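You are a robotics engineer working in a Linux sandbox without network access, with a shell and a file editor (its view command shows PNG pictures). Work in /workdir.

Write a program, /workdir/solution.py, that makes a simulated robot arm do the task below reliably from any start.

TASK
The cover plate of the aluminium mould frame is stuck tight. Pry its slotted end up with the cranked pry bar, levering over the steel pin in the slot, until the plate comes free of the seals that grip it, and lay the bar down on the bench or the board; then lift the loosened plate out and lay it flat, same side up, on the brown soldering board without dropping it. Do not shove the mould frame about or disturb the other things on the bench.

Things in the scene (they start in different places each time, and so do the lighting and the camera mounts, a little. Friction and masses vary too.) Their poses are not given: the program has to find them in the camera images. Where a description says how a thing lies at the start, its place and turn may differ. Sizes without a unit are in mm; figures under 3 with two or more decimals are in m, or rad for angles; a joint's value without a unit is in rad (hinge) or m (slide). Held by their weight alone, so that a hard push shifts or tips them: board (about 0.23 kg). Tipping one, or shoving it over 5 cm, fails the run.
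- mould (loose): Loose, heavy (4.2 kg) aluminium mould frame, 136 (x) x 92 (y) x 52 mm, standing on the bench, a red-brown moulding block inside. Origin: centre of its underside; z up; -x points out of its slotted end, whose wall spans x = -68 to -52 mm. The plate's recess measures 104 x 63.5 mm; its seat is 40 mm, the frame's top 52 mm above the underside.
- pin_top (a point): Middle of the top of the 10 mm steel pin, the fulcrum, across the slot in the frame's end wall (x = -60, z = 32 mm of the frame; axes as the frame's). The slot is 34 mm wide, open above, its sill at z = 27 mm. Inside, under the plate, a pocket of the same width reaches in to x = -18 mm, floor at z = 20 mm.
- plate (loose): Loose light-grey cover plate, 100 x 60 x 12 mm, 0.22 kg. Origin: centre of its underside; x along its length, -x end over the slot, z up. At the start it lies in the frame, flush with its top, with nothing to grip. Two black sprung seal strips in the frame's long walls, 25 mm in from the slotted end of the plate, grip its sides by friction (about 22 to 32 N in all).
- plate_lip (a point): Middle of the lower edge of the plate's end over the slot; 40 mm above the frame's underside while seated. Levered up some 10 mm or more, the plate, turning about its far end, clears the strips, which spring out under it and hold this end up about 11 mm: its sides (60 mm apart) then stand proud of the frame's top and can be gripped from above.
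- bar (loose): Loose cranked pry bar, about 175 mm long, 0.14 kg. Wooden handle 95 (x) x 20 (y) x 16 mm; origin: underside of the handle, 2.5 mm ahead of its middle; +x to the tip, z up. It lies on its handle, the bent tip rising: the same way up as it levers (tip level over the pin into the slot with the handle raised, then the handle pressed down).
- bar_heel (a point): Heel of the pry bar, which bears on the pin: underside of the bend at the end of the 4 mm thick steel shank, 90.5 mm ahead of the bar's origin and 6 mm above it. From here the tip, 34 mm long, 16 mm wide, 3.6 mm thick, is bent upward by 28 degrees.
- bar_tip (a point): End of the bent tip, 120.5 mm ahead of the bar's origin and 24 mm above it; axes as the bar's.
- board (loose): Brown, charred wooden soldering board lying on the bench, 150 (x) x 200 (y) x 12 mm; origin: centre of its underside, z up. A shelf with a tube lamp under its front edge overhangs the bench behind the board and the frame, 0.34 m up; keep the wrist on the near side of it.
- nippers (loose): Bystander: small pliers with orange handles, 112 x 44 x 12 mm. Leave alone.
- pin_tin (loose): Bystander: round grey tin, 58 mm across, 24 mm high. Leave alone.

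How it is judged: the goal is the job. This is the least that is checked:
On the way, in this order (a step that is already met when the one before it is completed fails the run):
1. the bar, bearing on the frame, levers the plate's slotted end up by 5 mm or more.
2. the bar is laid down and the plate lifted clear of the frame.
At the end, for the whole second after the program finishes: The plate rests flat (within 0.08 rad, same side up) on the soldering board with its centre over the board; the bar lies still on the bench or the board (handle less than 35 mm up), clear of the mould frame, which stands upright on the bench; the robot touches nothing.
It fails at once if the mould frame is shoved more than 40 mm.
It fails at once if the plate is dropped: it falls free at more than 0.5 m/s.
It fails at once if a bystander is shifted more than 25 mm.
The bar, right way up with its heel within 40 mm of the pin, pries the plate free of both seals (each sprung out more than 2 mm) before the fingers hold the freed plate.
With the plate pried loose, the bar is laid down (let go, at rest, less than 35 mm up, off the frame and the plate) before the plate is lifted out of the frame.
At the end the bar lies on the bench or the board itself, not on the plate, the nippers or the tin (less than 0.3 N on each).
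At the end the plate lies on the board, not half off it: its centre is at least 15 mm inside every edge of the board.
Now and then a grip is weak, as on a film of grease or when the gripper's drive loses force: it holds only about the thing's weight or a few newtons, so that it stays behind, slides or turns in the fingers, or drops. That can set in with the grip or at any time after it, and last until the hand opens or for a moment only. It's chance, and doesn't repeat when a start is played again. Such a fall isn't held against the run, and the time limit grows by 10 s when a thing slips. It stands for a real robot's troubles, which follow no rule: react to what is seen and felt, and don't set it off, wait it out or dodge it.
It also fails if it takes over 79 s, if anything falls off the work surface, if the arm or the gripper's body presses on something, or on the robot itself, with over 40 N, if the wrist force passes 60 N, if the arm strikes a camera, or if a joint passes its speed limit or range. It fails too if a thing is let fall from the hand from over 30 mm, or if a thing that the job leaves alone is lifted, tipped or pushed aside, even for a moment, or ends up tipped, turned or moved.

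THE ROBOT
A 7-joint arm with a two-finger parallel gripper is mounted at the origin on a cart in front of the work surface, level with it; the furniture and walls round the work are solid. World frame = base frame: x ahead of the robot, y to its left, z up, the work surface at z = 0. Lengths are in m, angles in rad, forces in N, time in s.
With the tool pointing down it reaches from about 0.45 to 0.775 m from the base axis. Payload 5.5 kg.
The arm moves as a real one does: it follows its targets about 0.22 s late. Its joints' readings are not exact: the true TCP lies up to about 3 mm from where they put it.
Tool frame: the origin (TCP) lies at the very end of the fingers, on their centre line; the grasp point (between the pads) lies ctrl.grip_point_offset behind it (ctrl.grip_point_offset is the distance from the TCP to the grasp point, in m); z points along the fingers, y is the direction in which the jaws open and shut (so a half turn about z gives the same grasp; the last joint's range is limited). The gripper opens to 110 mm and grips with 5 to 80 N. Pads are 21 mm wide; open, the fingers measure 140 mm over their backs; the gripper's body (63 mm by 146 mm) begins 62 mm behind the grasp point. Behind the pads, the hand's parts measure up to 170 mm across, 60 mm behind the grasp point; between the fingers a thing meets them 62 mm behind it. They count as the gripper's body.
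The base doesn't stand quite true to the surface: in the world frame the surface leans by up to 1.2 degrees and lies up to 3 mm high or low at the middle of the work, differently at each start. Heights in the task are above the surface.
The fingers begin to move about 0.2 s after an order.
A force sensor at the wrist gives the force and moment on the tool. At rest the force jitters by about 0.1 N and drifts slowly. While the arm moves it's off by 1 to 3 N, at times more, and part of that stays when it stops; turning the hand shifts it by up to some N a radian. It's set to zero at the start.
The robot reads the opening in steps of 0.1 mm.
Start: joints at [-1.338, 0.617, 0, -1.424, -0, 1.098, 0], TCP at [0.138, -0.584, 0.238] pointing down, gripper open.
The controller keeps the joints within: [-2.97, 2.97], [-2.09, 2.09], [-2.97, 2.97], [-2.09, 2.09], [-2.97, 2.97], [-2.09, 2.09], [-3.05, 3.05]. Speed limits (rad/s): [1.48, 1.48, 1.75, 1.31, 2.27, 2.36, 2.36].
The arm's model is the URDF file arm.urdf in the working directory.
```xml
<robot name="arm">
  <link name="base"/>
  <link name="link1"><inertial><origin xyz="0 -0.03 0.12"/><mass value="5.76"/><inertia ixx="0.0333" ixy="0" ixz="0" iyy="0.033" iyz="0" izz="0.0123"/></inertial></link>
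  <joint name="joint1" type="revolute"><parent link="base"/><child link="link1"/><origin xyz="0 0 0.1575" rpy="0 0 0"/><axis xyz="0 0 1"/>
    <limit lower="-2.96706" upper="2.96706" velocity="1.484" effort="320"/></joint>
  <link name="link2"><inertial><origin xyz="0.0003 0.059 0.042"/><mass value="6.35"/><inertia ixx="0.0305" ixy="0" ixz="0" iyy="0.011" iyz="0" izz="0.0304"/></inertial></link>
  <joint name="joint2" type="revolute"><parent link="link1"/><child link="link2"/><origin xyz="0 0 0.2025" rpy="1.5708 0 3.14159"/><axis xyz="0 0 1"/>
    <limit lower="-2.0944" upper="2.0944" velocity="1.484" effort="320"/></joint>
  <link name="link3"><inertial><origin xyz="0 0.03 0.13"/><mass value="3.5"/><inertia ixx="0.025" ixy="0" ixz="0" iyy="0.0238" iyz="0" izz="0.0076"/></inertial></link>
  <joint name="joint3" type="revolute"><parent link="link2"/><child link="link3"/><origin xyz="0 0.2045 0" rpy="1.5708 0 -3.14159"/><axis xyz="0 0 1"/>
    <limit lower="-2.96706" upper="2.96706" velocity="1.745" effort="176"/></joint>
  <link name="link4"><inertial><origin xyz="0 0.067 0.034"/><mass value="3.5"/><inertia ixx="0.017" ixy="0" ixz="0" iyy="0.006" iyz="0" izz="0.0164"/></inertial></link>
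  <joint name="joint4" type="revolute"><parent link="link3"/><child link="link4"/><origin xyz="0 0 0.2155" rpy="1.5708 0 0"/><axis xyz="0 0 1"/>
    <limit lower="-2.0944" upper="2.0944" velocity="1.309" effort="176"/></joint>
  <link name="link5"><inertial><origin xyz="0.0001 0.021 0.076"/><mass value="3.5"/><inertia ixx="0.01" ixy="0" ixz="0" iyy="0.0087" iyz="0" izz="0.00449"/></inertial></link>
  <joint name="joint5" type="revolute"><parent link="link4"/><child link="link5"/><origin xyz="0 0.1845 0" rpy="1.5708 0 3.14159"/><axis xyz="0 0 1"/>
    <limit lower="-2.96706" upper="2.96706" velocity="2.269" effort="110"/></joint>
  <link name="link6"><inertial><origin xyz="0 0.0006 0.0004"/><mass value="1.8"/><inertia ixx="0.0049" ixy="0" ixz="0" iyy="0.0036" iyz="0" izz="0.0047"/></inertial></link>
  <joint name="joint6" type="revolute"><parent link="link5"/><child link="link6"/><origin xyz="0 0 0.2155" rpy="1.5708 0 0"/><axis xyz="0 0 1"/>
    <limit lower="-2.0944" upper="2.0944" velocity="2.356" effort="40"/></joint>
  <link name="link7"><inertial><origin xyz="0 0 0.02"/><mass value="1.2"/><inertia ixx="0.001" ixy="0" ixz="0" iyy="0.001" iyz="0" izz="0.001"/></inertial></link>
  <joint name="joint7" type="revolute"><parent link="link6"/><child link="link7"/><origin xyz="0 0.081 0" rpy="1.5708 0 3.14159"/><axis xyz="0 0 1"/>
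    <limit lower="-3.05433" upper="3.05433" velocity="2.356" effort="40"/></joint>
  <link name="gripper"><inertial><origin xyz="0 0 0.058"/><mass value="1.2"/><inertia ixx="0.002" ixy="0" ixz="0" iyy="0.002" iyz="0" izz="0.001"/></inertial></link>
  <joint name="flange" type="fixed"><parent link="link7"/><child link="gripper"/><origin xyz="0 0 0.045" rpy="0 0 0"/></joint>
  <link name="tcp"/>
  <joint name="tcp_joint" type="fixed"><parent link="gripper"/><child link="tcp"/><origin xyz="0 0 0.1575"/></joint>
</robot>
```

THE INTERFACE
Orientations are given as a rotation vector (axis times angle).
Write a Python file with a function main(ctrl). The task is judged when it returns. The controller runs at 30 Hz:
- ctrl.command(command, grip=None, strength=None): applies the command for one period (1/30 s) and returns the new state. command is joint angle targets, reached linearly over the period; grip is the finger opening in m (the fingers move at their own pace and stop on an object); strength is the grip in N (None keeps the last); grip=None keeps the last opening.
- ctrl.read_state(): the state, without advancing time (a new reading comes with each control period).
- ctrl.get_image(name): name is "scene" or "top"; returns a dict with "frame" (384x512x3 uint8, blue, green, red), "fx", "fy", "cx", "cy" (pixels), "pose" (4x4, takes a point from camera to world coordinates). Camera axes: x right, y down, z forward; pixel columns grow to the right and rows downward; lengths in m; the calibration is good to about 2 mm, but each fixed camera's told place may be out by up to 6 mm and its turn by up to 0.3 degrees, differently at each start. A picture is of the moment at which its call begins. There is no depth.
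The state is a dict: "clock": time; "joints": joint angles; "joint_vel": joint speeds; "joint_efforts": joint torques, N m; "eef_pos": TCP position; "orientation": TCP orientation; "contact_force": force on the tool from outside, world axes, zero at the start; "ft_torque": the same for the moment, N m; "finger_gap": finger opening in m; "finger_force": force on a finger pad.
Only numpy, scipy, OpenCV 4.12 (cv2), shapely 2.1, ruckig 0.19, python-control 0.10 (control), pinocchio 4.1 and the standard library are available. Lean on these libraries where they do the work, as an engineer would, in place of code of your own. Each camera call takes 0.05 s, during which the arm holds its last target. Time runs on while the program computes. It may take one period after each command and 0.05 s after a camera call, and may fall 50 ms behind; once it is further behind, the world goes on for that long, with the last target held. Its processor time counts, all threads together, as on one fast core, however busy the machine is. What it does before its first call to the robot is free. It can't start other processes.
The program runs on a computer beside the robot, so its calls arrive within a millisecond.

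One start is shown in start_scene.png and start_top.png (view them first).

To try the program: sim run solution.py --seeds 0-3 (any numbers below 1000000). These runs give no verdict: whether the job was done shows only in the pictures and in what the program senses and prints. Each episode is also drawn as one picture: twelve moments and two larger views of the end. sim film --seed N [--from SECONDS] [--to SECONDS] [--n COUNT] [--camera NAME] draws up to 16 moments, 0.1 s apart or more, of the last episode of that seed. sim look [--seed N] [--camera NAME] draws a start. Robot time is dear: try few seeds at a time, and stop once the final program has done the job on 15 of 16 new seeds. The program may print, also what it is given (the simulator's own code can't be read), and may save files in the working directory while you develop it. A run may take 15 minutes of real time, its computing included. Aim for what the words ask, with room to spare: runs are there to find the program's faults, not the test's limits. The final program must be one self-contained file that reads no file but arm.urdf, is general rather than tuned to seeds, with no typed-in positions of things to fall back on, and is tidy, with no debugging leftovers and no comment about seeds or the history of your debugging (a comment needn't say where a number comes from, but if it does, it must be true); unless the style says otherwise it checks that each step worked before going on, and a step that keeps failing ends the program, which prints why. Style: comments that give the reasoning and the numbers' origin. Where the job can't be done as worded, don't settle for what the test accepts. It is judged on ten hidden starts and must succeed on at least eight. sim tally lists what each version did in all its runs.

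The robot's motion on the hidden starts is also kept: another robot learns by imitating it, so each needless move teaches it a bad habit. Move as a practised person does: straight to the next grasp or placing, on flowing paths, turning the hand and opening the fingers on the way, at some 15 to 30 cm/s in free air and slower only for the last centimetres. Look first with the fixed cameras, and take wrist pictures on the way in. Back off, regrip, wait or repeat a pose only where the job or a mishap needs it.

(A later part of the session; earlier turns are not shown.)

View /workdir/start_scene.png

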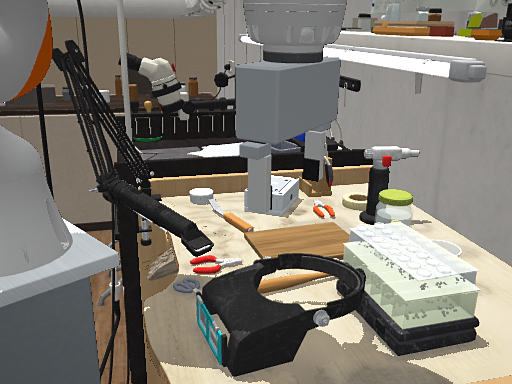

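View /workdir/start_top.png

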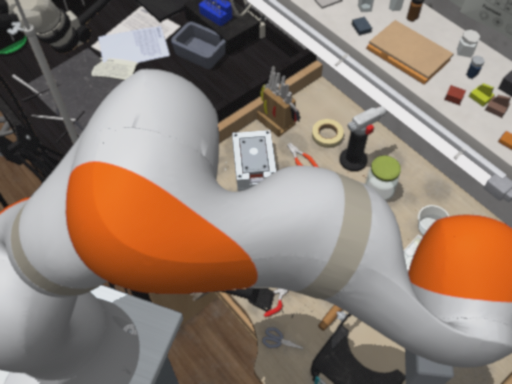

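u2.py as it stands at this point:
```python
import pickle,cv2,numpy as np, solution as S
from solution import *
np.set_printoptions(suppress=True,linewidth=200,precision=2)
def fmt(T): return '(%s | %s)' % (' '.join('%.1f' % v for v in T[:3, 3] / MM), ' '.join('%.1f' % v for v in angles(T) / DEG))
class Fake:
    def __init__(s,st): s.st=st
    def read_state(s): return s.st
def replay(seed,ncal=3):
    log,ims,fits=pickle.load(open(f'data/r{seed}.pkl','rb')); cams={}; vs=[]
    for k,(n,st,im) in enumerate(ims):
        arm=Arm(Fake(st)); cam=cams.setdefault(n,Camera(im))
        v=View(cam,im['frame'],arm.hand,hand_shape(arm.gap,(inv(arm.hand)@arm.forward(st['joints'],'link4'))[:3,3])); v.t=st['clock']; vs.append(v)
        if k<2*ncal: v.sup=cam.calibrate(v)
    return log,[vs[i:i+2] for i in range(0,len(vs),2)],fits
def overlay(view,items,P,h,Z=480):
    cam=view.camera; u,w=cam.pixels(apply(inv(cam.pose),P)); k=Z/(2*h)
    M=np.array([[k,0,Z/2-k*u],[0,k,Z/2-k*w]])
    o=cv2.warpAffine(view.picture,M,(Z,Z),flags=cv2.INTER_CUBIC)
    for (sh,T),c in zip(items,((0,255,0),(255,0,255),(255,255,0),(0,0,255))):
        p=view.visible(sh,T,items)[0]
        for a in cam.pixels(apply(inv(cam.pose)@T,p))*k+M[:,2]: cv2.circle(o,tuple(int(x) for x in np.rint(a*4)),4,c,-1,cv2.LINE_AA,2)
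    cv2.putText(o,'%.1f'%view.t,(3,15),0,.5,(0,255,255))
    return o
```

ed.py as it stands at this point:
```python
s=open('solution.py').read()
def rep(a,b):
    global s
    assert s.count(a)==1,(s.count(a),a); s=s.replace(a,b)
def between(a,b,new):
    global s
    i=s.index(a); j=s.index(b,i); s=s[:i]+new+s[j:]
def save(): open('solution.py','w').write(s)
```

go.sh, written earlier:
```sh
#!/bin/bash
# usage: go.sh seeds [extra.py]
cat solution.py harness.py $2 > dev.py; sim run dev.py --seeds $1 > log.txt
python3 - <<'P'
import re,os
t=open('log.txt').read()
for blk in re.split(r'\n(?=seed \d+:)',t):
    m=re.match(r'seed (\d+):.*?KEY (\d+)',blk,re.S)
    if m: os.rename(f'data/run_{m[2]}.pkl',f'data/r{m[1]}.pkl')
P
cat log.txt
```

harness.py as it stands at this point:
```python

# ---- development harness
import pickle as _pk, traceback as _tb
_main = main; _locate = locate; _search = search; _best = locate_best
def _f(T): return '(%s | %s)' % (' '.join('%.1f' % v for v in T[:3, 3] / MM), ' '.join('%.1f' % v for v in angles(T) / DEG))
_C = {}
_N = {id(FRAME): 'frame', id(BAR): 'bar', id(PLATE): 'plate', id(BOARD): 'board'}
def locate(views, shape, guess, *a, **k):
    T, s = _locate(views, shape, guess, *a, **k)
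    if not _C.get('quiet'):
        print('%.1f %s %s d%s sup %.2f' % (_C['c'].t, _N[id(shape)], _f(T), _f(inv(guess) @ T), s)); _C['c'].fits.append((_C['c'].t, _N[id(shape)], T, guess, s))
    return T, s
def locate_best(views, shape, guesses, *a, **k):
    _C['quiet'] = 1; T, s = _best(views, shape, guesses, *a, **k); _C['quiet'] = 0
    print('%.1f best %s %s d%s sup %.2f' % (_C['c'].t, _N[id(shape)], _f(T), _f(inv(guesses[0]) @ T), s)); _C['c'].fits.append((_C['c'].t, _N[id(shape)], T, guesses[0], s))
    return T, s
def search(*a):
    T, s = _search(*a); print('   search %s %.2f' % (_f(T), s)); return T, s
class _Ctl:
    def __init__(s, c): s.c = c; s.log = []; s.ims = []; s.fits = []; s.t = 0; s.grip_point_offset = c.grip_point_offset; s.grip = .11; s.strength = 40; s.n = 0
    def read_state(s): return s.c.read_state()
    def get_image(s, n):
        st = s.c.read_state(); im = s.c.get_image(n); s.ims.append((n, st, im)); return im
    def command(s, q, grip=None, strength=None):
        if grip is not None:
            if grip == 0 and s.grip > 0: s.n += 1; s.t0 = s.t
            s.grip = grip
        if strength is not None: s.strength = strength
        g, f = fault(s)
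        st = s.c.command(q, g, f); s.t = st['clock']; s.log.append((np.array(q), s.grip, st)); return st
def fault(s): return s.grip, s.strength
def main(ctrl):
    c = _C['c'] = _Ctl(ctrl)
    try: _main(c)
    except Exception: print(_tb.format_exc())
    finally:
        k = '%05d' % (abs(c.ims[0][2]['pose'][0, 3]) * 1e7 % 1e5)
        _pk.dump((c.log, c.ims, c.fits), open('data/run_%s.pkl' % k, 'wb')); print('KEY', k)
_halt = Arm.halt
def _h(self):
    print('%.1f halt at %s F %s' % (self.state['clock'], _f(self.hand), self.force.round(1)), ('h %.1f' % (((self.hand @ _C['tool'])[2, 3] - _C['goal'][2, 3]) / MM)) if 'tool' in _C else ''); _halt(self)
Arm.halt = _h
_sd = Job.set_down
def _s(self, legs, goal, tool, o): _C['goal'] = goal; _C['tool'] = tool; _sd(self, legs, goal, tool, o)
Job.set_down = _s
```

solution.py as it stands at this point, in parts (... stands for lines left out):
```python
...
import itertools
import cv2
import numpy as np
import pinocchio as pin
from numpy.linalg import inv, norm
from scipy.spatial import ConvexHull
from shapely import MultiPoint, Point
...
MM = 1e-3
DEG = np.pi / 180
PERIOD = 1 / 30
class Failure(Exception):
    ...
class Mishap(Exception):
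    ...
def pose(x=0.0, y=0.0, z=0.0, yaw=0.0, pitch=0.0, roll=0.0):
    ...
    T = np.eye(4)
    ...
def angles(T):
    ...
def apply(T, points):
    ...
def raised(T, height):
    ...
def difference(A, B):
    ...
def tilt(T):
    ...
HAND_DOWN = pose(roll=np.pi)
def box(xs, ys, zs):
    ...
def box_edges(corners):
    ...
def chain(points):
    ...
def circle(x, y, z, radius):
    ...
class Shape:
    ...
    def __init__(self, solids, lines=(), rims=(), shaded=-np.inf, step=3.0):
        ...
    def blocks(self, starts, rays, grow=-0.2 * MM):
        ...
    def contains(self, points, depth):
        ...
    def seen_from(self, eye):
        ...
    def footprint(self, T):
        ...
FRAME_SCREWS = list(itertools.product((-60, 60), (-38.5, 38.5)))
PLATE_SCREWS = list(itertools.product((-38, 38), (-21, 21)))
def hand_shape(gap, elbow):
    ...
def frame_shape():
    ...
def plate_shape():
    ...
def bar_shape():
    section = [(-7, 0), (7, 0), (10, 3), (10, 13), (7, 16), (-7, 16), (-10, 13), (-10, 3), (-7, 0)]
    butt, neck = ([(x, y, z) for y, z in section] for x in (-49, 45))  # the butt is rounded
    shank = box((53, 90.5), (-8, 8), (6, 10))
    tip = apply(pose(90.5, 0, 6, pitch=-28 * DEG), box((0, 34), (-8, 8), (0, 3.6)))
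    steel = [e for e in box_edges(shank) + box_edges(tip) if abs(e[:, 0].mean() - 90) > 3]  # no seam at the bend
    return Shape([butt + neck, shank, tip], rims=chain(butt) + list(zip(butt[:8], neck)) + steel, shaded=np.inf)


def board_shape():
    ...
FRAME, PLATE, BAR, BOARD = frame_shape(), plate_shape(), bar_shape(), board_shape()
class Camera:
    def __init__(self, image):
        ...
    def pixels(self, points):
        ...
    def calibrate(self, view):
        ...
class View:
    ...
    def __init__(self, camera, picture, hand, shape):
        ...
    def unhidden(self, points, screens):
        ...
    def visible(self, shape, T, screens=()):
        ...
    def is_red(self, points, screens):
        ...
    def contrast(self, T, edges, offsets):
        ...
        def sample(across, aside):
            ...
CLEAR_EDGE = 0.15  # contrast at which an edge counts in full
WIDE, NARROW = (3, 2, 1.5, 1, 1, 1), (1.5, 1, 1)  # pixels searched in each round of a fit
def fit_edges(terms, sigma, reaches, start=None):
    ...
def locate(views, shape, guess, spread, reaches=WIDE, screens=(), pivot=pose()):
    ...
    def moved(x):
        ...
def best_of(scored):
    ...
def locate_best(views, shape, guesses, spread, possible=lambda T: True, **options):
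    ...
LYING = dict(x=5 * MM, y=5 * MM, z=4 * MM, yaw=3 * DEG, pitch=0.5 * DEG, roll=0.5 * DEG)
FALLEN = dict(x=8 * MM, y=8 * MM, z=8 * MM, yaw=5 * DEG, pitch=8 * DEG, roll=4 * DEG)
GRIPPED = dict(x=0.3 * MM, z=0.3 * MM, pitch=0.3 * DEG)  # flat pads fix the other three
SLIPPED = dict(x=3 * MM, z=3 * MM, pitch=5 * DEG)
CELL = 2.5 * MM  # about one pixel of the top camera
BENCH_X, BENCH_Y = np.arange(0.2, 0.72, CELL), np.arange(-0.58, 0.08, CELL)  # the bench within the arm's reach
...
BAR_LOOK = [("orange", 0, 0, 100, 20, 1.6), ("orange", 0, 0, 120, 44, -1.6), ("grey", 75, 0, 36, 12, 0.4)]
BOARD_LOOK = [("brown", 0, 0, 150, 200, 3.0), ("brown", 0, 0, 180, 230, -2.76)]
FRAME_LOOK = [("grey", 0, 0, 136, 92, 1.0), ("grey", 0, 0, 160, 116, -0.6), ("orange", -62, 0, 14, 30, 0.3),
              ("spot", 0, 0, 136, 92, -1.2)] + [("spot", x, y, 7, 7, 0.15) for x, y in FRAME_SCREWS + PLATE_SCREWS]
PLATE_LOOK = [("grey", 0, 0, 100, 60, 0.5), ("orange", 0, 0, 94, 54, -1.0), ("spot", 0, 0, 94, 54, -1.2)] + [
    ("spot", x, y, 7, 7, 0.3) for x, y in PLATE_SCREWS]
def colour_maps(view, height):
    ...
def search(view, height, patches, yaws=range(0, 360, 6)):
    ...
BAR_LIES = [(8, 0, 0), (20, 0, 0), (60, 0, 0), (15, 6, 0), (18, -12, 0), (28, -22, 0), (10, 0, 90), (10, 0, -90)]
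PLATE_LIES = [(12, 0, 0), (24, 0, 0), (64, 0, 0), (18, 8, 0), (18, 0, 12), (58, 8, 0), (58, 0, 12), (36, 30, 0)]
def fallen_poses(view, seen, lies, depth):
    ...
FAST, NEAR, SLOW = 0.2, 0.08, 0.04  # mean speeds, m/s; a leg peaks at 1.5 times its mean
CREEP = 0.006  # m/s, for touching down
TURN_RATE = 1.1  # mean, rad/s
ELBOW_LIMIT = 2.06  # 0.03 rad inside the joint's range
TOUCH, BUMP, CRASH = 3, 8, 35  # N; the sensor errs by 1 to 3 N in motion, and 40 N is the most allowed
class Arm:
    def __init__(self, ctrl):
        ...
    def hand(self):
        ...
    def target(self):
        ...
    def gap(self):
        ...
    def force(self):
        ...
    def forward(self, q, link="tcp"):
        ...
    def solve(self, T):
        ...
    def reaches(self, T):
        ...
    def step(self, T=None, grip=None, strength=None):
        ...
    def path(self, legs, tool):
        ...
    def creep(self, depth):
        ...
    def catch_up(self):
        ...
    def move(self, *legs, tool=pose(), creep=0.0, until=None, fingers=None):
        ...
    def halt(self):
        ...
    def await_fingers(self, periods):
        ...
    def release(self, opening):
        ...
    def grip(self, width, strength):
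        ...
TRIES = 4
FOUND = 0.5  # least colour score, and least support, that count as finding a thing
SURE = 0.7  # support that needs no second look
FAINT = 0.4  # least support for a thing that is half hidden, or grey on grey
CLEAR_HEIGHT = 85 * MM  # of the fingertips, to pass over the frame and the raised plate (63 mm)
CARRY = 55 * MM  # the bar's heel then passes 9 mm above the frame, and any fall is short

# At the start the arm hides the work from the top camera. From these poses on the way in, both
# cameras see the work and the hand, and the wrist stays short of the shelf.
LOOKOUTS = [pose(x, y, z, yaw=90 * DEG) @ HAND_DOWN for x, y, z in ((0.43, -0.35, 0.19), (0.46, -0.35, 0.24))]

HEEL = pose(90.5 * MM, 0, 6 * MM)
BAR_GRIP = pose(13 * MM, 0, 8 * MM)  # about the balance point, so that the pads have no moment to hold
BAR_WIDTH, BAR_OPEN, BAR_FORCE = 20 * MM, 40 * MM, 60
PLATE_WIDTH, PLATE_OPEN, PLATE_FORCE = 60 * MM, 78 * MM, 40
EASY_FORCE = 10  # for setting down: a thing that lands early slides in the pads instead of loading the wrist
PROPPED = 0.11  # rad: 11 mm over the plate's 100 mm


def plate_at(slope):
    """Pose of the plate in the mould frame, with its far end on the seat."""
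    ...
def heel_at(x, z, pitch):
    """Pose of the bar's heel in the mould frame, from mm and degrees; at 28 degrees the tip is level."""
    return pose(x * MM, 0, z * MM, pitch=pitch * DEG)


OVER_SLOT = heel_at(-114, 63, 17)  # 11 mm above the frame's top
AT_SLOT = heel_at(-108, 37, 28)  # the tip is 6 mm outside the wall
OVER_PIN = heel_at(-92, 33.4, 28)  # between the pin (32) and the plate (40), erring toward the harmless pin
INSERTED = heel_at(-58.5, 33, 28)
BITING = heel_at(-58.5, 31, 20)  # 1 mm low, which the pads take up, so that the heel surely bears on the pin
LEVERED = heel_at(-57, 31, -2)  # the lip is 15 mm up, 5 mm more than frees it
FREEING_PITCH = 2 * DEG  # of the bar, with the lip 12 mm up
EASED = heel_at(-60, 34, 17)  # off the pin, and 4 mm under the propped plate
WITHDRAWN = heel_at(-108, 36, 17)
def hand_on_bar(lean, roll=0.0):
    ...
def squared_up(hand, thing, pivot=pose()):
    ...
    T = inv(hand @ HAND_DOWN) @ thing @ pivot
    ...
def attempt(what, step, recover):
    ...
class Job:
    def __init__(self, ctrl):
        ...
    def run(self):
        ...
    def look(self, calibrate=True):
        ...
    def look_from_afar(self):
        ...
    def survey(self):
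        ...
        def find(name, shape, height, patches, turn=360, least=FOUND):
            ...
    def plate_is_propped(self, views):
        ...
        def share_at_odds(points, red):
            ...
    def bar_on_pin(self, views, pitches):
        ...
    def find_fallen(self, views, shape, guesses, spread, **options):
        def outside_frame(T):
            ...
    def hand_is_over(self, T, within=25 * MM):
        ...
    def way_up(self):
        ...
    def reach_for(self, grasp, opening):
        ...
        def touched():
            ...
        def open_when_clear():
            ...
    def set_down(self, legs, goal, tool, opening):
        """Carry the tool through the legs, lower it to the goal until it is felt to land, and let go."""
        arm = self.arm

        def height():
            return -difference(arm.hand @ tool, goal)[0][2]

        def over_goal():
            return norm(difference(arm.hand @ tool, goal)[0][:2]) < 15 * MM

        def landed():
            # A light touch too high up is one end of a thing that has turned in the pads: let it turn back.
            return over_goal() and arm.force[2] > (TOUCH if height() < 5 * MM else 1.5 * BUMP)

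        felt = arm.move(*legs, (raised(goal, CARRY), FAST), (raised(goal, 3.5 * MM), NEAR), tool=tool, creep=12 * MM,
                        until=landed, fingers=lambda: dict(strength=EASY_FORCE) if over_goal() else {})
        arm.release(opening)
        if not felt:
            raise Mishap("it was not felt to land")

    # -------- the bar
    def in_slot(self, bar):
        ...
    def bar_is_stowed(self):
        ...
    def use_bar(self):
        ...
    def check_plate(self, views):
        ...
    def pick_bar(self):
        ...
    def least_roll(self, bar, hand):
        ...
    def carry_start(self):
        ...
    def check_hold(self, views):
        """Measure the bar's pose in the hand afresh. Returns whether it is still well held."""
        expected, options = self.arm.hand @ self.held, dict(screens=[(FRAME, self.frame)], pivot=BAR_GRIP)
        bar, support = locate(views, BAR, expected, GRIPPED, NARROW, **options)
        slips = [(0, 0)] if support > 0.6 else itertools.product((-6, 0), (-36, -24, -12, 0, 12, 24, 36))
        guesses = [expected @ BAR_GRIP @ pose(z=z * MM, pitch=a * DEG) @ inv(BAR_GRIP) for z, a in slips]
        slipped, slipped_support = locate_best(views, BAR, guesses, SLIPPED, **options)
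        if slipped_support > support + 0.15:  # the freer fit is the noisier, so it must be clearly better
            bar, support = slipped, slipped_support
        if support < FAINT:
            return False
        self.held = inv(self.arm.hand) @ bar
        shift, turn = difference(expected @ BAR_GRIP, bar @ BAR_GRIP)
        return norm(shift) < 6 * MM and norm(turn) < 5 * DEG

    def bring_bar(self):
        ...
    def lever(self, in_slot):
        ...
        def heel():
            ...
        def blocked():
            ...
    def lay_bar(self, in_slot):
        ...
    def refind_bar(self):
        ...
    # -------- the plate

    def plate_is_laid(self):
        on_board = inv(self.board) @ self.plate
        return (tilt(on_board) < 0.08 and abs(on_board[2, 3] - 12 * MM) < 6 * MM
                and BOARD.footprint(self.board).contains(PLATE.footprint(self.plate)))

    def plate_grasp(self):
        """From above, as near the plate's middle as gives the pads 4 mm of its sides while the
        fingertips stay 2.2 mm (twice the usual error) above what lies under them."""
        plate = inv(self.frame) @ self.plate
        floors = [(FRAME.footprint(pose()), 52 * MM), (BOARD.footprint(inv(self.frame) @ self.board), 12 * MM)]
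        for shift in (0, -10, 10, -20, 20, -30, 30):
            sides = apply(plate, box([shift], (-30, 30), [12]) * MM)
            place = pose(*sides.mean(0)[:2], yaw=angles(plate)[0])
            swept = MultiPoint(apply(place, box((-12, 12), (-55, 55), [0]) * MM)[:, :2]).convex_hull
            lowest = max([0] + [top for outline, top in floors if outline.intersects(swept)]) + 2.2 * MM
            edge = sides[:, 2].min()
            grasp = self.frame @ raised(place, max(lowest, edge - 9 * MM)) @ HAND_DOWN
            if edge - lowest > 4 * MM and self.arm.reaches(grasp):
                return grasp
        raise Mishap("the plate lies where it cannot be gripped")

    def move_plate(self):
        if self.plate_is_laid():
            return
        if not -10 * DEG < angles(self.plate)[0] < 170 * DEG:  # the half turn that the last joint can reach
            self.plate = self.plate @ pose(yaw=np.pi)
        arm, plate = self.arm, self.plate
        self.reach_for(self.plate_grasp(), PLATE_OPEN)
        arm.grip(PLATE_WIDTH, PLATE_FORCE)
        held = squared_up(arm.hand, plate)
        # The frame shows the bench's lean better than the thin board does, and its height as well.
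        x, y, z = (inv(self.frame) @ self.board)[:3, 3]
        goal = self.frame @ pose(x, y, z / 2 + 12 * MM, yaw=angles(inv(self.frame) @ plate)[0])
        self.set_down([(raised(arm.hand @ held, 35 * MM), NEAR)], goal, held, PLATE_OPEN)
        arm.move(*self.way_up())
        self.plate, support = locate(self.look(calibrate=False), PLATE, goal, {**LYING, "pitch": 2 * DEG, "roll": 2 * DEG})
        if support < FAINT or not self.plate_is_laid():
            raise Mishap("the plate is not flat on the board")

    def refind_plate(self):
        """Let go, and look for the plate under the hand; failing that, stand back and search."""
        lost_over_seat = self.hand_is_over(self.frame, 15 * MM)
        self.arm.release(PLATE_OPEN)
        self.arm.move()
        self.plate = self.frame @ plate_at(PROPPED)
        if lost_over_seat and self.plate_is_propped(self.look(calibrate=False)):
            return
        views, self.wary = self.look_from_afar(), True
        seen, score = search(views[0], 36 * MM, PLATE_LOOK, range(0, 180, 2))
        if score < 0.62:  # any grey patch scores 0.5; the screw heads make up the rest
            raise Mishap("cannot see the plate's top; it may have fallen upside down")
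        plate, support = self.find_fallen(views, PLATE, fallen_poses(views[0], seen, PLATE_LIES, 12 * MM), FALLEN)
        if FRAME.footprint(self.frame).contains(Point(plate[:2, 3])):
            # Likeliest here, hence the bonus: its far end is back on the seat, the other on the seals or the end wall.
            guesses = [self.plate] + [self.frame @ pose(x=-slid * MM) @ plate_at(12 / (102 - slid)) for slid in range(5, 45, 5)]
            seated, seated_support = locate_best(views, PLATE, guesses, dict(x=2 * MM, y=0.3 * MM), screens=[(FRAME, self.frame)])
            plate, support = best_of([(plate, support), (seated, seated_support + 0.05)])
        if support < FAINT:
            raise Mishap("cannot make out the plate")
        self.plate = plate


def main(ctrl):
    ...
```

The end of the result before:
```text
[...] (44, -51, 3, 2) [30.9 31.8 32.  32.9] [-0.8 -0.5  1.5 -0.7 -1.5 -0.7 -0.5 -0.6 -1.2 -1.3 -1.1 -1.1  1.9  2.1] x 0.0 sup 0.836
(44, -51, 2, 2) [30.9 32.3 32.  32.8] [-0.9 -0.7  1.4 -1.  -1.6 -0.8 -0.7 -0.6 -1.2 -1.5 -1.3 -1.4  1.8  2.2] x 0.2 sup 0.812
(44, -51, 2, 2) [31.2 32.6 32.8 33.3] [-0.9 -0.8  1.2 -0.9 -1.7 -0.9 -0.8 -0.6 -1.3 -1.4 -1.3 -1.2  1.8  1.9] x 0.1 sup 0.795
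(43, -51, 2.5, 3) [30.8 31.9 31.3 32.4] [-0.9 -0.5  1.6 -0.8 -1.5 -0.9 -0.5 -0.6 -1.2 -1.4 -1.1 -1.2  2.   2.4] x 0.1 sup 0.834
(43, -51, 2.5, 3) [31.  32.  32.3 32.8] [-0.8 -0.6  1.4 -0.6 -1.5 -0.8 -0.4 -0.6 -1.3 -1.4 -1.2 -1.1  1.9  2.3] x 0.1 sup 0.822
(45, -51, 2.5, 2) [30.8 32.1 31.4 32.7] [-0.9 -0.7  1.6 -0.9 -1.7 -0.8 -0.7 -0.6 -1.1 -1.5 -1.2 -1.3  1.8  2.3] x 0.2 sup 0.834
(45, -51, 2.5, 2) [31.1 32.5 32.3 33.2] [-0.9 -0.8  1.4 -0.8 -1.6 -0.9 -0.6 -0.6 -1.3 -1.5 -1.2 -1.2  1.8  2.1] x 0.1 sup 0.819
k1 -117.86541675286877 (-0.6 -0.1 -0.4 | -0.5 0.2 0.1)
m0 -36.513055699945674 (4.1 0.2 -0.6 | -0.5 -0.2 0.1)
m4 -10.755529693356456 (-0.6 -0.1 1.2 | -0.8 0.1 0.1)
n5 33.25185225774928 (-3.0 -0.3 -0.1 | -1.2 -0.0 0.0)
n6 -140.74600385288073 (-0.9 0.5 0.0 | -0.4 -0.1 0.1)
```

```bash
cd /workdir; python3 - <<'E'
from u2 import *
for s in ('k1','m0','m4','n5','n6','m6'):
    log,L,fits=replay(s,1); g=lambda k:np.array([x[2][k] for x in log]); ff=g('finger_force'); i0=np.argmax((abs(ff-10)<.05)&(g('finger_gap')<.03)); i=i0+10+np.argmax(g('contact_force')[i0+10:,2]>3); ax=fits[1][2][:3,1]
    print(s,((g('ft_torque')[i-24:i]-g('ft_torque')[i+12:i+15].mean(0))@ax/1.37*1e3).reshape(-1,4).mean(1))
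E
python3 - <<'E'
from ed import *
rep("for x in (-49, 45))  # the butt is rounded","for x in (-49, 44))  # both ends are rounded")
rep("    return Shape([butt + neck, shank, tip], rims=chain(butt) + list(zip(butt[:8], neck)) + steel, shaded=np.inf)",
'''    # Seen from behind, only the neck and the butt's steel cap show the pitch, so they count double.
    ends = chain(neck) + chain([(-51, y, z) for y, z, _ in circle(0, 8, 0, 5.5)])
    return Shape([butt + neck, shank, tip], 2 * ends, chain(butt) + list(zip(butt[:8], neck)) + steel, shaded=np.inf)''')
between("GRIPPED = ","\n\n# ----","GRIPPED = dict(x=3 * MM, z=3 * MM, pitch=5 * DEG)  # it may slip; flat pads fix the other three\n")
between("        bar, support = locate(views, BAR, expected, GRIPPED","        if support < FAINT:\n            return False",'''        bar, support = locate(views, BAR, expected, GRIPPED, **options)
        if support < SURE:
            guesses = [expected @ BAR_GRIP @ pose(z=z * MM, pitch=pitch * DEG) @ inv(BAR_GRIP)
                       for z in (-6, 0) for pitch in (-36, -20, -8, 0, 8, 20, 36)]
            bar, support = locate_best(views, BAR, [bar, *guesses], GRIPPED, **options)
''')
rep("OVER_PIN = heel_at(-92, 33.4, 28)","OVER_PIN = heel_at(-92, 33.3, 28)")
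rep('''        felt = arm.move(*legs, (raised(goal, CARRY), FAST), (raised(goal, 3.5 * MM), NEAR), tool=tool, creep=12 * MM,
                        until''','''        arm.move(*legs, (raised(goal, CARRY), FAST), (raised(goal, 3.5 * MM), NEAR), tool=tool, creep=12 * MM,
                 until''')
rep('''        if not felt:
            raise Mishap("it was not felt to land")
''','')
between("    def plate_grasp","    def move_plate",'''    def plate_grasp(self):
        """The hand's pose, the plate's turn under it and the width gripped.

        From above, as near the balance point as gives the pads 3.3 mm of the plate's sides while the
        fingertips stay 2 mm (twice the usual error) above what lies under them; across the plate's
        ends only if its sides cannot be had.
        """
        floors = [(FRAME.footprint(pose()), 52 * MM), (BOARD.footprint(inv(self.frame) @ self.board), 12 * MM)]
        for (quarter, width), shift, half in itertools.product(((0, 60), (90, 100)), (0, -8, 8, -18, 18), (0, 180)):
            turn = pose(yaw=(quarter + half) * DEG)
            plate = inv(self.frame) @ self.plate @ turn
            sides = apply(plate, box([shift], (-width / 2, width / 2), [12]) * MM)
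            place = pose(*sides.mean(0)[:2], yaw=angles(plate)[0])
            fingers = MultiPoint(apply(place, box((-12, 12), (-width / 2 - 25, width / 2 + 25), [0]) * MM)[:, :2])
            lowest = max([0] + [top for outline, top in floors if outline.intersects(fingers.convex_hull)]) + 2 * MM
            edge = sides[:, 2].min()
            grasp = self.frame @ raised(place, max(lowest, edge - 9 * MM)) @ HAND_DOWN
            nearer_way_round = (grasp[:3, 0] @ LOOKOUTS[0][:3, 0]) >= 0
            if edge - lowest > 3.3 * MM and nearer_way_round and self.arm.reaches(grasp):
                return grasp, turn, width * MM
        raise Failure("the plate lies where it cannot be gripped")

''')
between("        if not -10 * DEG < angles(self.plate)","        held = squared_up(arm.hand, plate)",'''        grasp, turn, width = self.plate_grasp()
        arm, plate, opening = self.arm, self.plate @ turn, min(width + 2 * PLAY, 110 * MM)
        self.reach_for(grasp, opening)
        arm.grip(width, PLATE_FORCE)
''')
rep("goal, held, PLATE_OPEN)","goal, held, opening)")
rep("PLATE, goal, {**LYING","PLATE, goal @ inv(turn),\n                                     {**LYING")
rep("self.arm.release(PLATE_OPEN)","self.arm.release(np.clip(self.arm.gap + 2 * PLAY, 78 * MM, 110 * MM))")
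rep("PLATE_WIDTH, PLATE_OPEN, PLATE_FORCE = 60 * MM, 78 * MM, 40","PLAY, PLATE_FORCE = 9 * MM, 40  # the play is between each open finger and the plate")
save()
E
```

```text
k1 [ 7.11  9.28  5.53  2.55  6.33 10.34]
m0 [12.   13.28 16.66 20.09 21.52 22.53]
m4 [-5.79 -0.43 -1.27 -2.27  2.81 10.94]
n5 [-12.55   1.76  -2.56  -3.07   8.07  -4.67]
n6 [-4.3   5.78  3.88  0.59  5.14  9.64]
m6 [ 7.04 11.74  5.98 19.25 14.7  13.39]
```

```bash
cd /workdir; python3 - <<'E'
from ed import *
rep("BAR_GRIP = pose(13 * MM","BAR_GRIP = pose(17 * MM")
between("        for (quarter, width), shift, half","        raise Failure(\"the plate lies",'''        for (across, width), shift in itertools.product(((0, 60), (90, 100)), (0, -8, 8, -18, 18)):
            turn = pose(yaw=across * DEG)
            if not -10 * DEG < angles(self.plate @ turn)[0] < 170 * DEG:  # the half turn that suits the last joint
                turn = turn @ pose(yaw=np.pi)
            plate = inv(self.frame) @ self.plate @ turn
            sides = apply(plate, box([shift], (-width / 2, width / 2), [12]) * MM)
            place = pose(*sides.mean(0)[:2], yaw=angles(plate)[0])
            fingers = MultiPoint(apply(place, box((-12, 12), (-width / 2 - 25, width / 2 + 25), [0]) * MM)[:, :2])
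            lowest = max([0] + [top for outline, top in floors if outline.intersects(fingers.convex_hull)]) + 2 * MM
            edge = sides[:, 2].min()
            grasp = self.frame @ raised(place, max(lowest, edge - 9 * MM)) @ HAND_DOWN
            if edge - lowest > 3.3 * MM and self.arm.reaches(grasp):
                return grasp, turn, width * MM
''')
save()
s=open('harness.py').read()
s=s.replace("    finally:\n","""    finally:
        dips=[(round(st['clock'],1),round(st['finger_force'])) for (q,g,st),f,f0 in zip(c.log[9:],c.fs[9:],zip(c.log,c.fs)) if g==0 and f0[0][1]==0 and st['finger_force']<.9*min(f,f0[1])]
        print('DIPS',len(dips),dips[:6],dips[-1:])
""").replace("s.n = 0","s.n = 0; s.fs = []").replace("        st = s.c.command(q, g, f);","        s.fs.append(s.strength); st = s.c.command(q, g, f);")
open('harness.py','w').write(s)
E
./go.sh 10-17 | grep -v "drawn\|search\| board \|KEY"
```

```text
seed 10: ran (19.88 s, 0.25 s of it while the program computed)
  peaks (forces smoothed over 0.04 s; joint_speed as a share of its limit): {'wrist_N': 13.45, 'joint_speed': 0.71}
  printed:
    2.2 frame (506.0 -156.5 -1.5 | 27.5 0.6 0.6) d(1.4 0.4 -1.5 | -2.5 0.6 0.6) sup 0.83
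    2.2 bar (378.1 -210.0 0.2 | 89.1 -0.3 0.1) d(0.0 -0.6 0.2 | -0.9 -0.3 0.1) sup 0.85
    6.5 frame (504.6 -158.1 0.2 | 27.5 0.7 0.9) d(-2.0 -0.7 1.7 | -0.0 0.2 0.3) sup 0.82
    6.5 bar (337.1 -245.3 76.6 | 28.0 27.1 0.8) d(-1.0 0.0 1.4 | 0.0 -0.8 0.0) sup 0.87
    9.2 best bar (375.2 -226.0 24.4 | 27.4 -1.6 0.9) d(0.8 -0.0 -0.6 | -0.1 -0.4 -0.0) sup 0.86
    12.2 halt at (378.4 -191.9 4.5 | 89.1 0.5 -179.9) F [-0.6 -0.9  5.3] h 1.8
    12.7 frame (504.4 -157.5 -0.3 | 27.6 0.8 1.3) d(0.1 0.6 -0.5 | 0.1 0.1 0.4) sup 0.85
    12.7 bar (379.6 -209.3 0.7 | 88.9 -0.4 0.2) d(0.7 -1.5 0.5 | -0.2 -0.1 0.1) sup 0.90
    17.2 halt at (434.6 -376.5 19.6 | 27.4 -5.5 -178.7) F [-1.   0.4  3.4] h 1.3
    18.5 plate (433.5 -377.3 10.4 | 26.6 1.0 -0.2) d(-0.9 -0.3 0.7 | -1.0 0.2 -1.5) sup 0.66
    DIPS 0 [] []
seed 11: ran (20.98 s, 0.25 s of it while the program computed)
  peaks (forces smoothed over 0.04 s; joint_speed as a share of its limit): {'wrist_N': 18.68, 'joint_speed': 0.71}
  printed:
    2.2 frame (516.7 -183.9 -5.2 | 9.6 -0.1 -0.2) d(4.3 0.2 -5.2 | -2.4 -0.1 -0.2) sup 0.87
    2.2 bar (395.6 -187.9 -5.3 | 93.7 0.2 0.1) d(1.8 -3.3 -5.3 | -2.3 0.2 0.1) sup 0.85
    6.8 frame (516.4 -185.0 -3.4 | 9.6 0.1 -0.3) d(-0.5 -1.1 1.8 | 0.0 0.2 -0.2) sup 0.88
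    6.8 bar (328.6 -215.3 69.8 | 9.6 27.2 -0.1) d(0.2 0.0 1.0 | 0.0 -0.2 -0.0) sup 0.70
    9.5 best bar (372.2 -209.5 19.5 | 9.5 -2.0 -0.3) d(0.9 -0.3 -0.2 | -0.0 -0.1 0.0) sup 0.70
    12.9 halt at (394.5 -171.1 -1.3 | 93.7 0.4 -179.8) F [-3.8  1.8 14.9] h 1.0
    13.3 frame (516.0 -184.6 -3.8 | 9.6 0.1 -0.2) d(-0.3 0.5 -0.4 | 0.0 0.0 0.1) sup 0.86
    13.3 bar (396.0 -187.0 -4.7 | 93.9 0.2 0.3) d(0.9 -0.4 0.6 | 0.2 0.0 0.1) sup 0.92
    18.4 halt at (432.2 -407.5 17.8 | 9.6 -6.2 179.8) F [-0.8  0.5  3.4] h 0.9
    19.6 plate (432.4 -408.0 9.3 | 9.5 0.4 -0.9) d(0.4 -0.5 1.1 | -0.1 0.2 -0.7) sup 0.79
    DIPS 0 [] []
seed 12: ran (20.11 s, 0.24 s of it while the program computed)
  peaks (forces smoothed over 0.04 s; joint_speed as a share of its limit): {'wrist_N': 20.71, 'joint_speed': 0.56}
  printed:
    2.2 frame (520.7 -205.8 -0.2 | 49.7 0.3 -1.1) d(-0.2 -1.0 -0.2 | 1.7 0.3 -1.1) sup 0.87
    2.2 bar (406.6 -141.0 -2.6 | 96.6 0.4 0.1) d(1.3 -1.7 -2.6 | 0.6 0.4 0.1) sup 0.73
    6.7 frame (521.2 -206.0 0.2 | 49.7 0.3 -1.5) d(0.2 -0.5 0.4 | 0.0 -0.0 -0.4) sup 0.88
    6.7 bar (395.4 -350.7 76.0 | 49.3 27.5 -1.1) d(-1.2 0.0 0.5 | 0.0 -0.2 0.0) sup 0.83
    9.5 best bar (429.6 -314.4 22.6 | 49.9 -2.6 -1.5) d(5.2 -0.8 -1.3 | 0.1 -0.8 -0.0) sup 0.87
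    12.8 halt at (404.5 -122.8 1.3 | 96.6 0.6 -179.9) F [-2.9  0.7 12.6] h 0.6
    13.2 frame (520.4 -205.8 0.2 | 49.8 0.2 -1.5) d(-0.4 0.7 0.0 | 0.1 -0.0 0.0) sup 0.87
    13.2 bar (408.8 -138.2 -2.7 | 96.6 0.5 0.2) d(2.5 -2.5 -0.0 | 0.0 0.2 0.1) sup 0.89
    17.5 halt at (427.3 -373.7 21.2 | 50.0 -6.1 178.5) F [-1.4  0.1  6.4] h 0.3
    18.7 plate (427.0 -375.2 12.1 | 50.0 0.4 -1.5) d(-0.9 -0.4 -0.2 | 0.2 0.1 0.0) sup 0.73
    DIPS 0 [] []
seed 13: ran (20.64 s, 0.24 s of it while the program computed)
  peaks (forces smoothed over 0.04 s; joint_speed as a share of its limit): {'wrist_N': 15.35, 'joint_speed': 0.71}
  printed:
    2.2 frame (527.6 -182.9 -2.5 | 38.7 0.2 -0.1) d(1.6 -2.0 -2.5 | -3.3 0.2 -0.1) sup 0.86
    2.2 bar (405.3 -202.1 0.1 | 107.9 -0.4 0.2) d(0.3 -0.4 0.1 | -0.1 -0.4 0.2) sup 0.87
    6.6 frame (526.5 -183.3 -1.2 | 38.9 0.6 0.5) d(-1.1 0.4 1.3 | 0.2 0.4 0.5) sup 0.87
    6.6 bar (378.9 -301.9 71.6 | 38.9 27.1 0.0) d(0.8 0.0 -0.6 | 0.0 -0.6 -0.0) sup 0.88
    9.3 best bar (411.0 -277.1 24.2 | 39.0 -0.7 0.5) d(-1.8 -0.3 1.1 | 0.1 0.7 0.0) sup 0.88
    12.8 halt at (400.3 -186.7 4.5 | 107.9 0.2 -179.8) F [-0.6 -0.1  4. ] h -0.3
    13.2 frame (526.5 -182.2 -2.1 | 39.1 0.5 0.8) d(0.7 0.9 -0.9 | 0.2 -0.1 0.3) sup 0.88
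    13.2 bar (405.9 -201.2 -0.3 | 107.8 -0.5 0.3) d(0.7 -0.9 -0.5 | -0.2 -0.1 0.2) sup 0.99
    18.0 halt at (405.8 -397.6 19.2 | 39.0 -5.8 -179.2) F [-1.9  1.1  7.1] h 1.1
    19.2 plate (404.8 -399.2 9.8 | 38.9 -0.2 -0.2) d(-1.3 -0.6 0.4 | -0.2 -0.7 -1.0) sup 0.64
    DIPS 0 [] []
seed 14: ran (19.65 s, 0.22 s of it while the program computed)
  peaks (forces smoothed over 0.04 s; joint_speed as a share of its limit): {'wrist_N': 16.74, 'joint_speed': 0.59}
  printed:
    2.2 frame (537.6 -159.7 -1.6 | 69.8 0.4 -0.2) d(1.1 -2.4 -1.6 | -2.2 0.4 -0.2) sup 0.70
    2.2 bar (427.7 -150.6 -2.9 | 84.2 0.2 0.1) d(2.2 -2.5 -2.9 | 0.2 0.2 0.1) sup 0.78
    6.5 frame (538.0 -160.4 -0.7 | 69.7 0.5 -0.2) d(-0.6 -0.6 0.8 | -0.1 0.2 -0.0) sup 0.71
    6.5 bar (470.8 -338.8 75.0 | 69.8 27.4 -0.1) d(-1.1 -0.0 0.5 | 0.0 -0.3 0.0) sup 0.72
    9.2 best bar (489.7 -296.0 22.9 | 70.6 -1.9 -0.3) d(3.1 -1.8 -0.6 | 0.9 -0.4 -0.0) sup 0.92
    12.3 halt at (429.6 -132.5 1.2 | 84.2 0.5 -179.9) F [-0.6 -0.6  3.4] h 0.7
    12.8 frame (538.4 -159.2 -1.4 | 69.7 0.4 -0.3) d(1.4 0.0 -0.7 | -0.0 -0.1 -0.0) sup 0.71
    12.8 bar (430.4 -148.3 -3.5 | 84.3 0.3 0.2) d(2.5 -2.4 -0.5 | 0.0 0.1 0.1) sup 0.89
    17.0 halt at (438.0 -340.4 19.8 | 69.7 -5.9 179.7) F [-0.   0.2  3.2] h 0.3
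    18.2 plate (439.1 -342.1 9.9 | 70.2 -0.1 -0.3) d(-0.8 -1.5 -0.9 | 0.5 -0.5 0.0) sup 0.71
    DIPS 0 [] []
seed 15: ran (20.9 s, 0.23 s of it while the program computed)
  peaks (forces smoothed over 0.04 s; joint_speed as a share of its limit): {'wrist_N': 16.77, 'joint_speed': 0.71}
  printed:
    2.2 frame (557.2 -167.3 -2.6 | 31.7 -0.5 0.4) d(5.5 -0.0 -2.6 | 1.7 -0.5 0.4) sup 0.81
    2.2 bar (415.2 -160.9 -0.4 | 110.0 -0.6 0.1) d(-1.0 0.1 -0.4 | 2.0 -0.6 0.1) sup 0.72
    6.7 frame (558.4 -167.1 -2.1 | 31.5 -0.3 0.9) d(1.1 -0.4 0.5 | -0.2 0.2 0.5) sup 0.83
    6.7 bar (393.2 -268.9 68.0 | 32.1 25.7 0.6) d(0.1 -0.0 -2.5 | 0.0 -1.1 0.0) sup 0.78
    9.5 best bar (434.7 -243.3 20.1 | 31.2 -2.1 0.9) d(2.0 0.1 -0.0 | -0.3 0.2 -0.0) sup 0.84
    13.3 halt at (409.4 -145.0 4.2 | 110.0 0.5 -179.9) F [-0.6 -1.2  3.4] h -1.8
    13.7 frame (558.6 -166.9 -3.0 | 31.6 -0.5 1.0) d(0.2 0.1 -0.9 | 0.1 -0.2 0.1) sup 0.83
    13.7 bar (413.8 -160.7 -1.9 | 109.4 -0.8 0.3) d(0.7 1.3 -1.5 | -0.6 -0.1 0.1) sup 0.82
    18.3 halt at (434.7 -340.3 16.9 | 31.5 -6.8 -179.0) F [-1.6  0.6  7.1] h 2.3
    19.5 plate (434.1 -341.2 5.7 | 31.7 -0.2 0.6) d(-0.8 -0.6 -0.2 | 0.1 0.3 -0.4) sup 0.70
    DIPS 2 [(16.3, 25), (16.4, 21)] [(16.4, 21)]
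seed 16: ran (20.34 s, 0.24 s of it while the program computed)
  peaks (forces smoothed over 0.04 s; joint_speed as a share of its limit): {'wrist_N': 15.97, 'joint_speed': 0.69}
  printed:
    2.2 frame (529.6 -188.4 1.7 | 31.5 0.2 -0.3) d(-0.8 -0.6 1.7 | 1.5 0.2 -0.3) sup 0.86
    2.2 bar (358.2 -220.2 4.7 | 87.1 -0.1 0.1) d(-0.2 1.8 4.7 | -2.9 -0.1 0.1) sup 0.79
    6.3 frame (530.1 -188.3 1.6 | 31.4 0.6 -0.2) d(0.4 -0.3 -0.1 | -0.0 0.4 0.1) sup 0.89
    6.3 bar (366.1 -287.7 74.1 | 31.5 27.3 -0.2) d(1.0 0.0 -2.5 | 0.0 -0.3 -0.0) sup 0.87
    9.0 best bar (406.9 -263.7 25.4 | 31.3 -1.8 -0.2) d(2.5 -0.1 -0.5 | -0.2 -0.3 0.0) sup 0.84
    12.6 halt at (359.4 -204.2 10.5 | 87.1 0.2 -176.9) F [-3.   1.6 11.9] h -2.2
    13.1 frame (530.7 -187.2 0.7 | 31.5 0.4 0.0) d(1.0 0.7 -0.8 | 0.1 -0.1 0.2) sup 0.87
    13.1 bar (359.1 -218.0 2.0 | 87.6 0.0 0.2) d(2.2 -0.8 -2.7 | 0.5 0.1 0.1) sup 0.95
    17.7 halt at (407.0 -386.1 23.8 | 31.5 -5.9 -180.0) F [-1.2  0.6  5.8] h 0.7
    18.9 plate (404.6 -388.8 15.6 | 31.0 1.0 -0.1) d(-3.0 -0.9 1.2 | -0.6 0.6 -0.1) sup 0.61
    DIPS 0 [] []
seed 17: ran (20.21 s, 0.24 s of it while the program computed)
  peaks (forces smoothed over 0.04 s; joint_speed as a share of its limit): {'wrist_N': 14.6, 'joint_speed': 0.7}
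  printed:
    2.2 frame (519.6 -175.6 -0.4 | 34.3 -0.4 0.4) d(0.8 1.8 -0.4 | -1.7 -0.4 0.4) sup 0.90
    2.2 bar (388.5 -193.1 -0.8 | 96.8 -0.4 0.2) d(-0.7 -1.0 -0.8 | 0.8 -0.4 0.2) sup 0.81
    6.5 frame (519.6 -175.9 1.2 | 34.2 -0.4 0.6) d(-0.1 -0.2 1.6 | -0.0 -0.0 0.2) sup 0.92
    6.5 bar (361.6 -283.5 73.4 | 34.6 25.8 0.5) d(0.0 0.0 1.0 | 0.0 -1.2 0.0) sup 0.82
    9.2 best bar (398.1 -259.4 25.4 | 34.3 -0.9 0.6) d(0.1 -0.5 2.5 | 0.1 1.6 0.0) sup 0.74
    12.4 halt at (386.5 -176.3 2.4 | 96.8 0.8 -179.8) F [-0.9 -0.3  4.2] h 0.3
    12.9 frame (519.6 -175.3 0.5 | 34.3 -0.5 0.8) d(0.3 0.5 -0.7 | 0.1 -0.1 0.2) sup 0.90
    12.9 bar (389.3 -192.2 -0.1 | 96.8 -0.7 0.3) d(0.8 -0.8 0.7 | 0.0 -0.3 0.1) sup 0.95
    17.6 halt at (423.6 -387.0 17.2 | 34.2 -6.8 -179.2) F [-2.2  1.   8.1] h 0.5
    18.8 plate (422.4 -388.7 9.3 | 34.1 0.0 1.4) d(-1.6 -0.7 1.2 | -0.3 0.5 0.7) sup 0.71
    DIPS 96 [(4.8, 53), (4.9, 43), (4.9, 41), (4.9, 40), (5.0, 40), (5.0, 40)] [(8.1, 40)]
8 run
```

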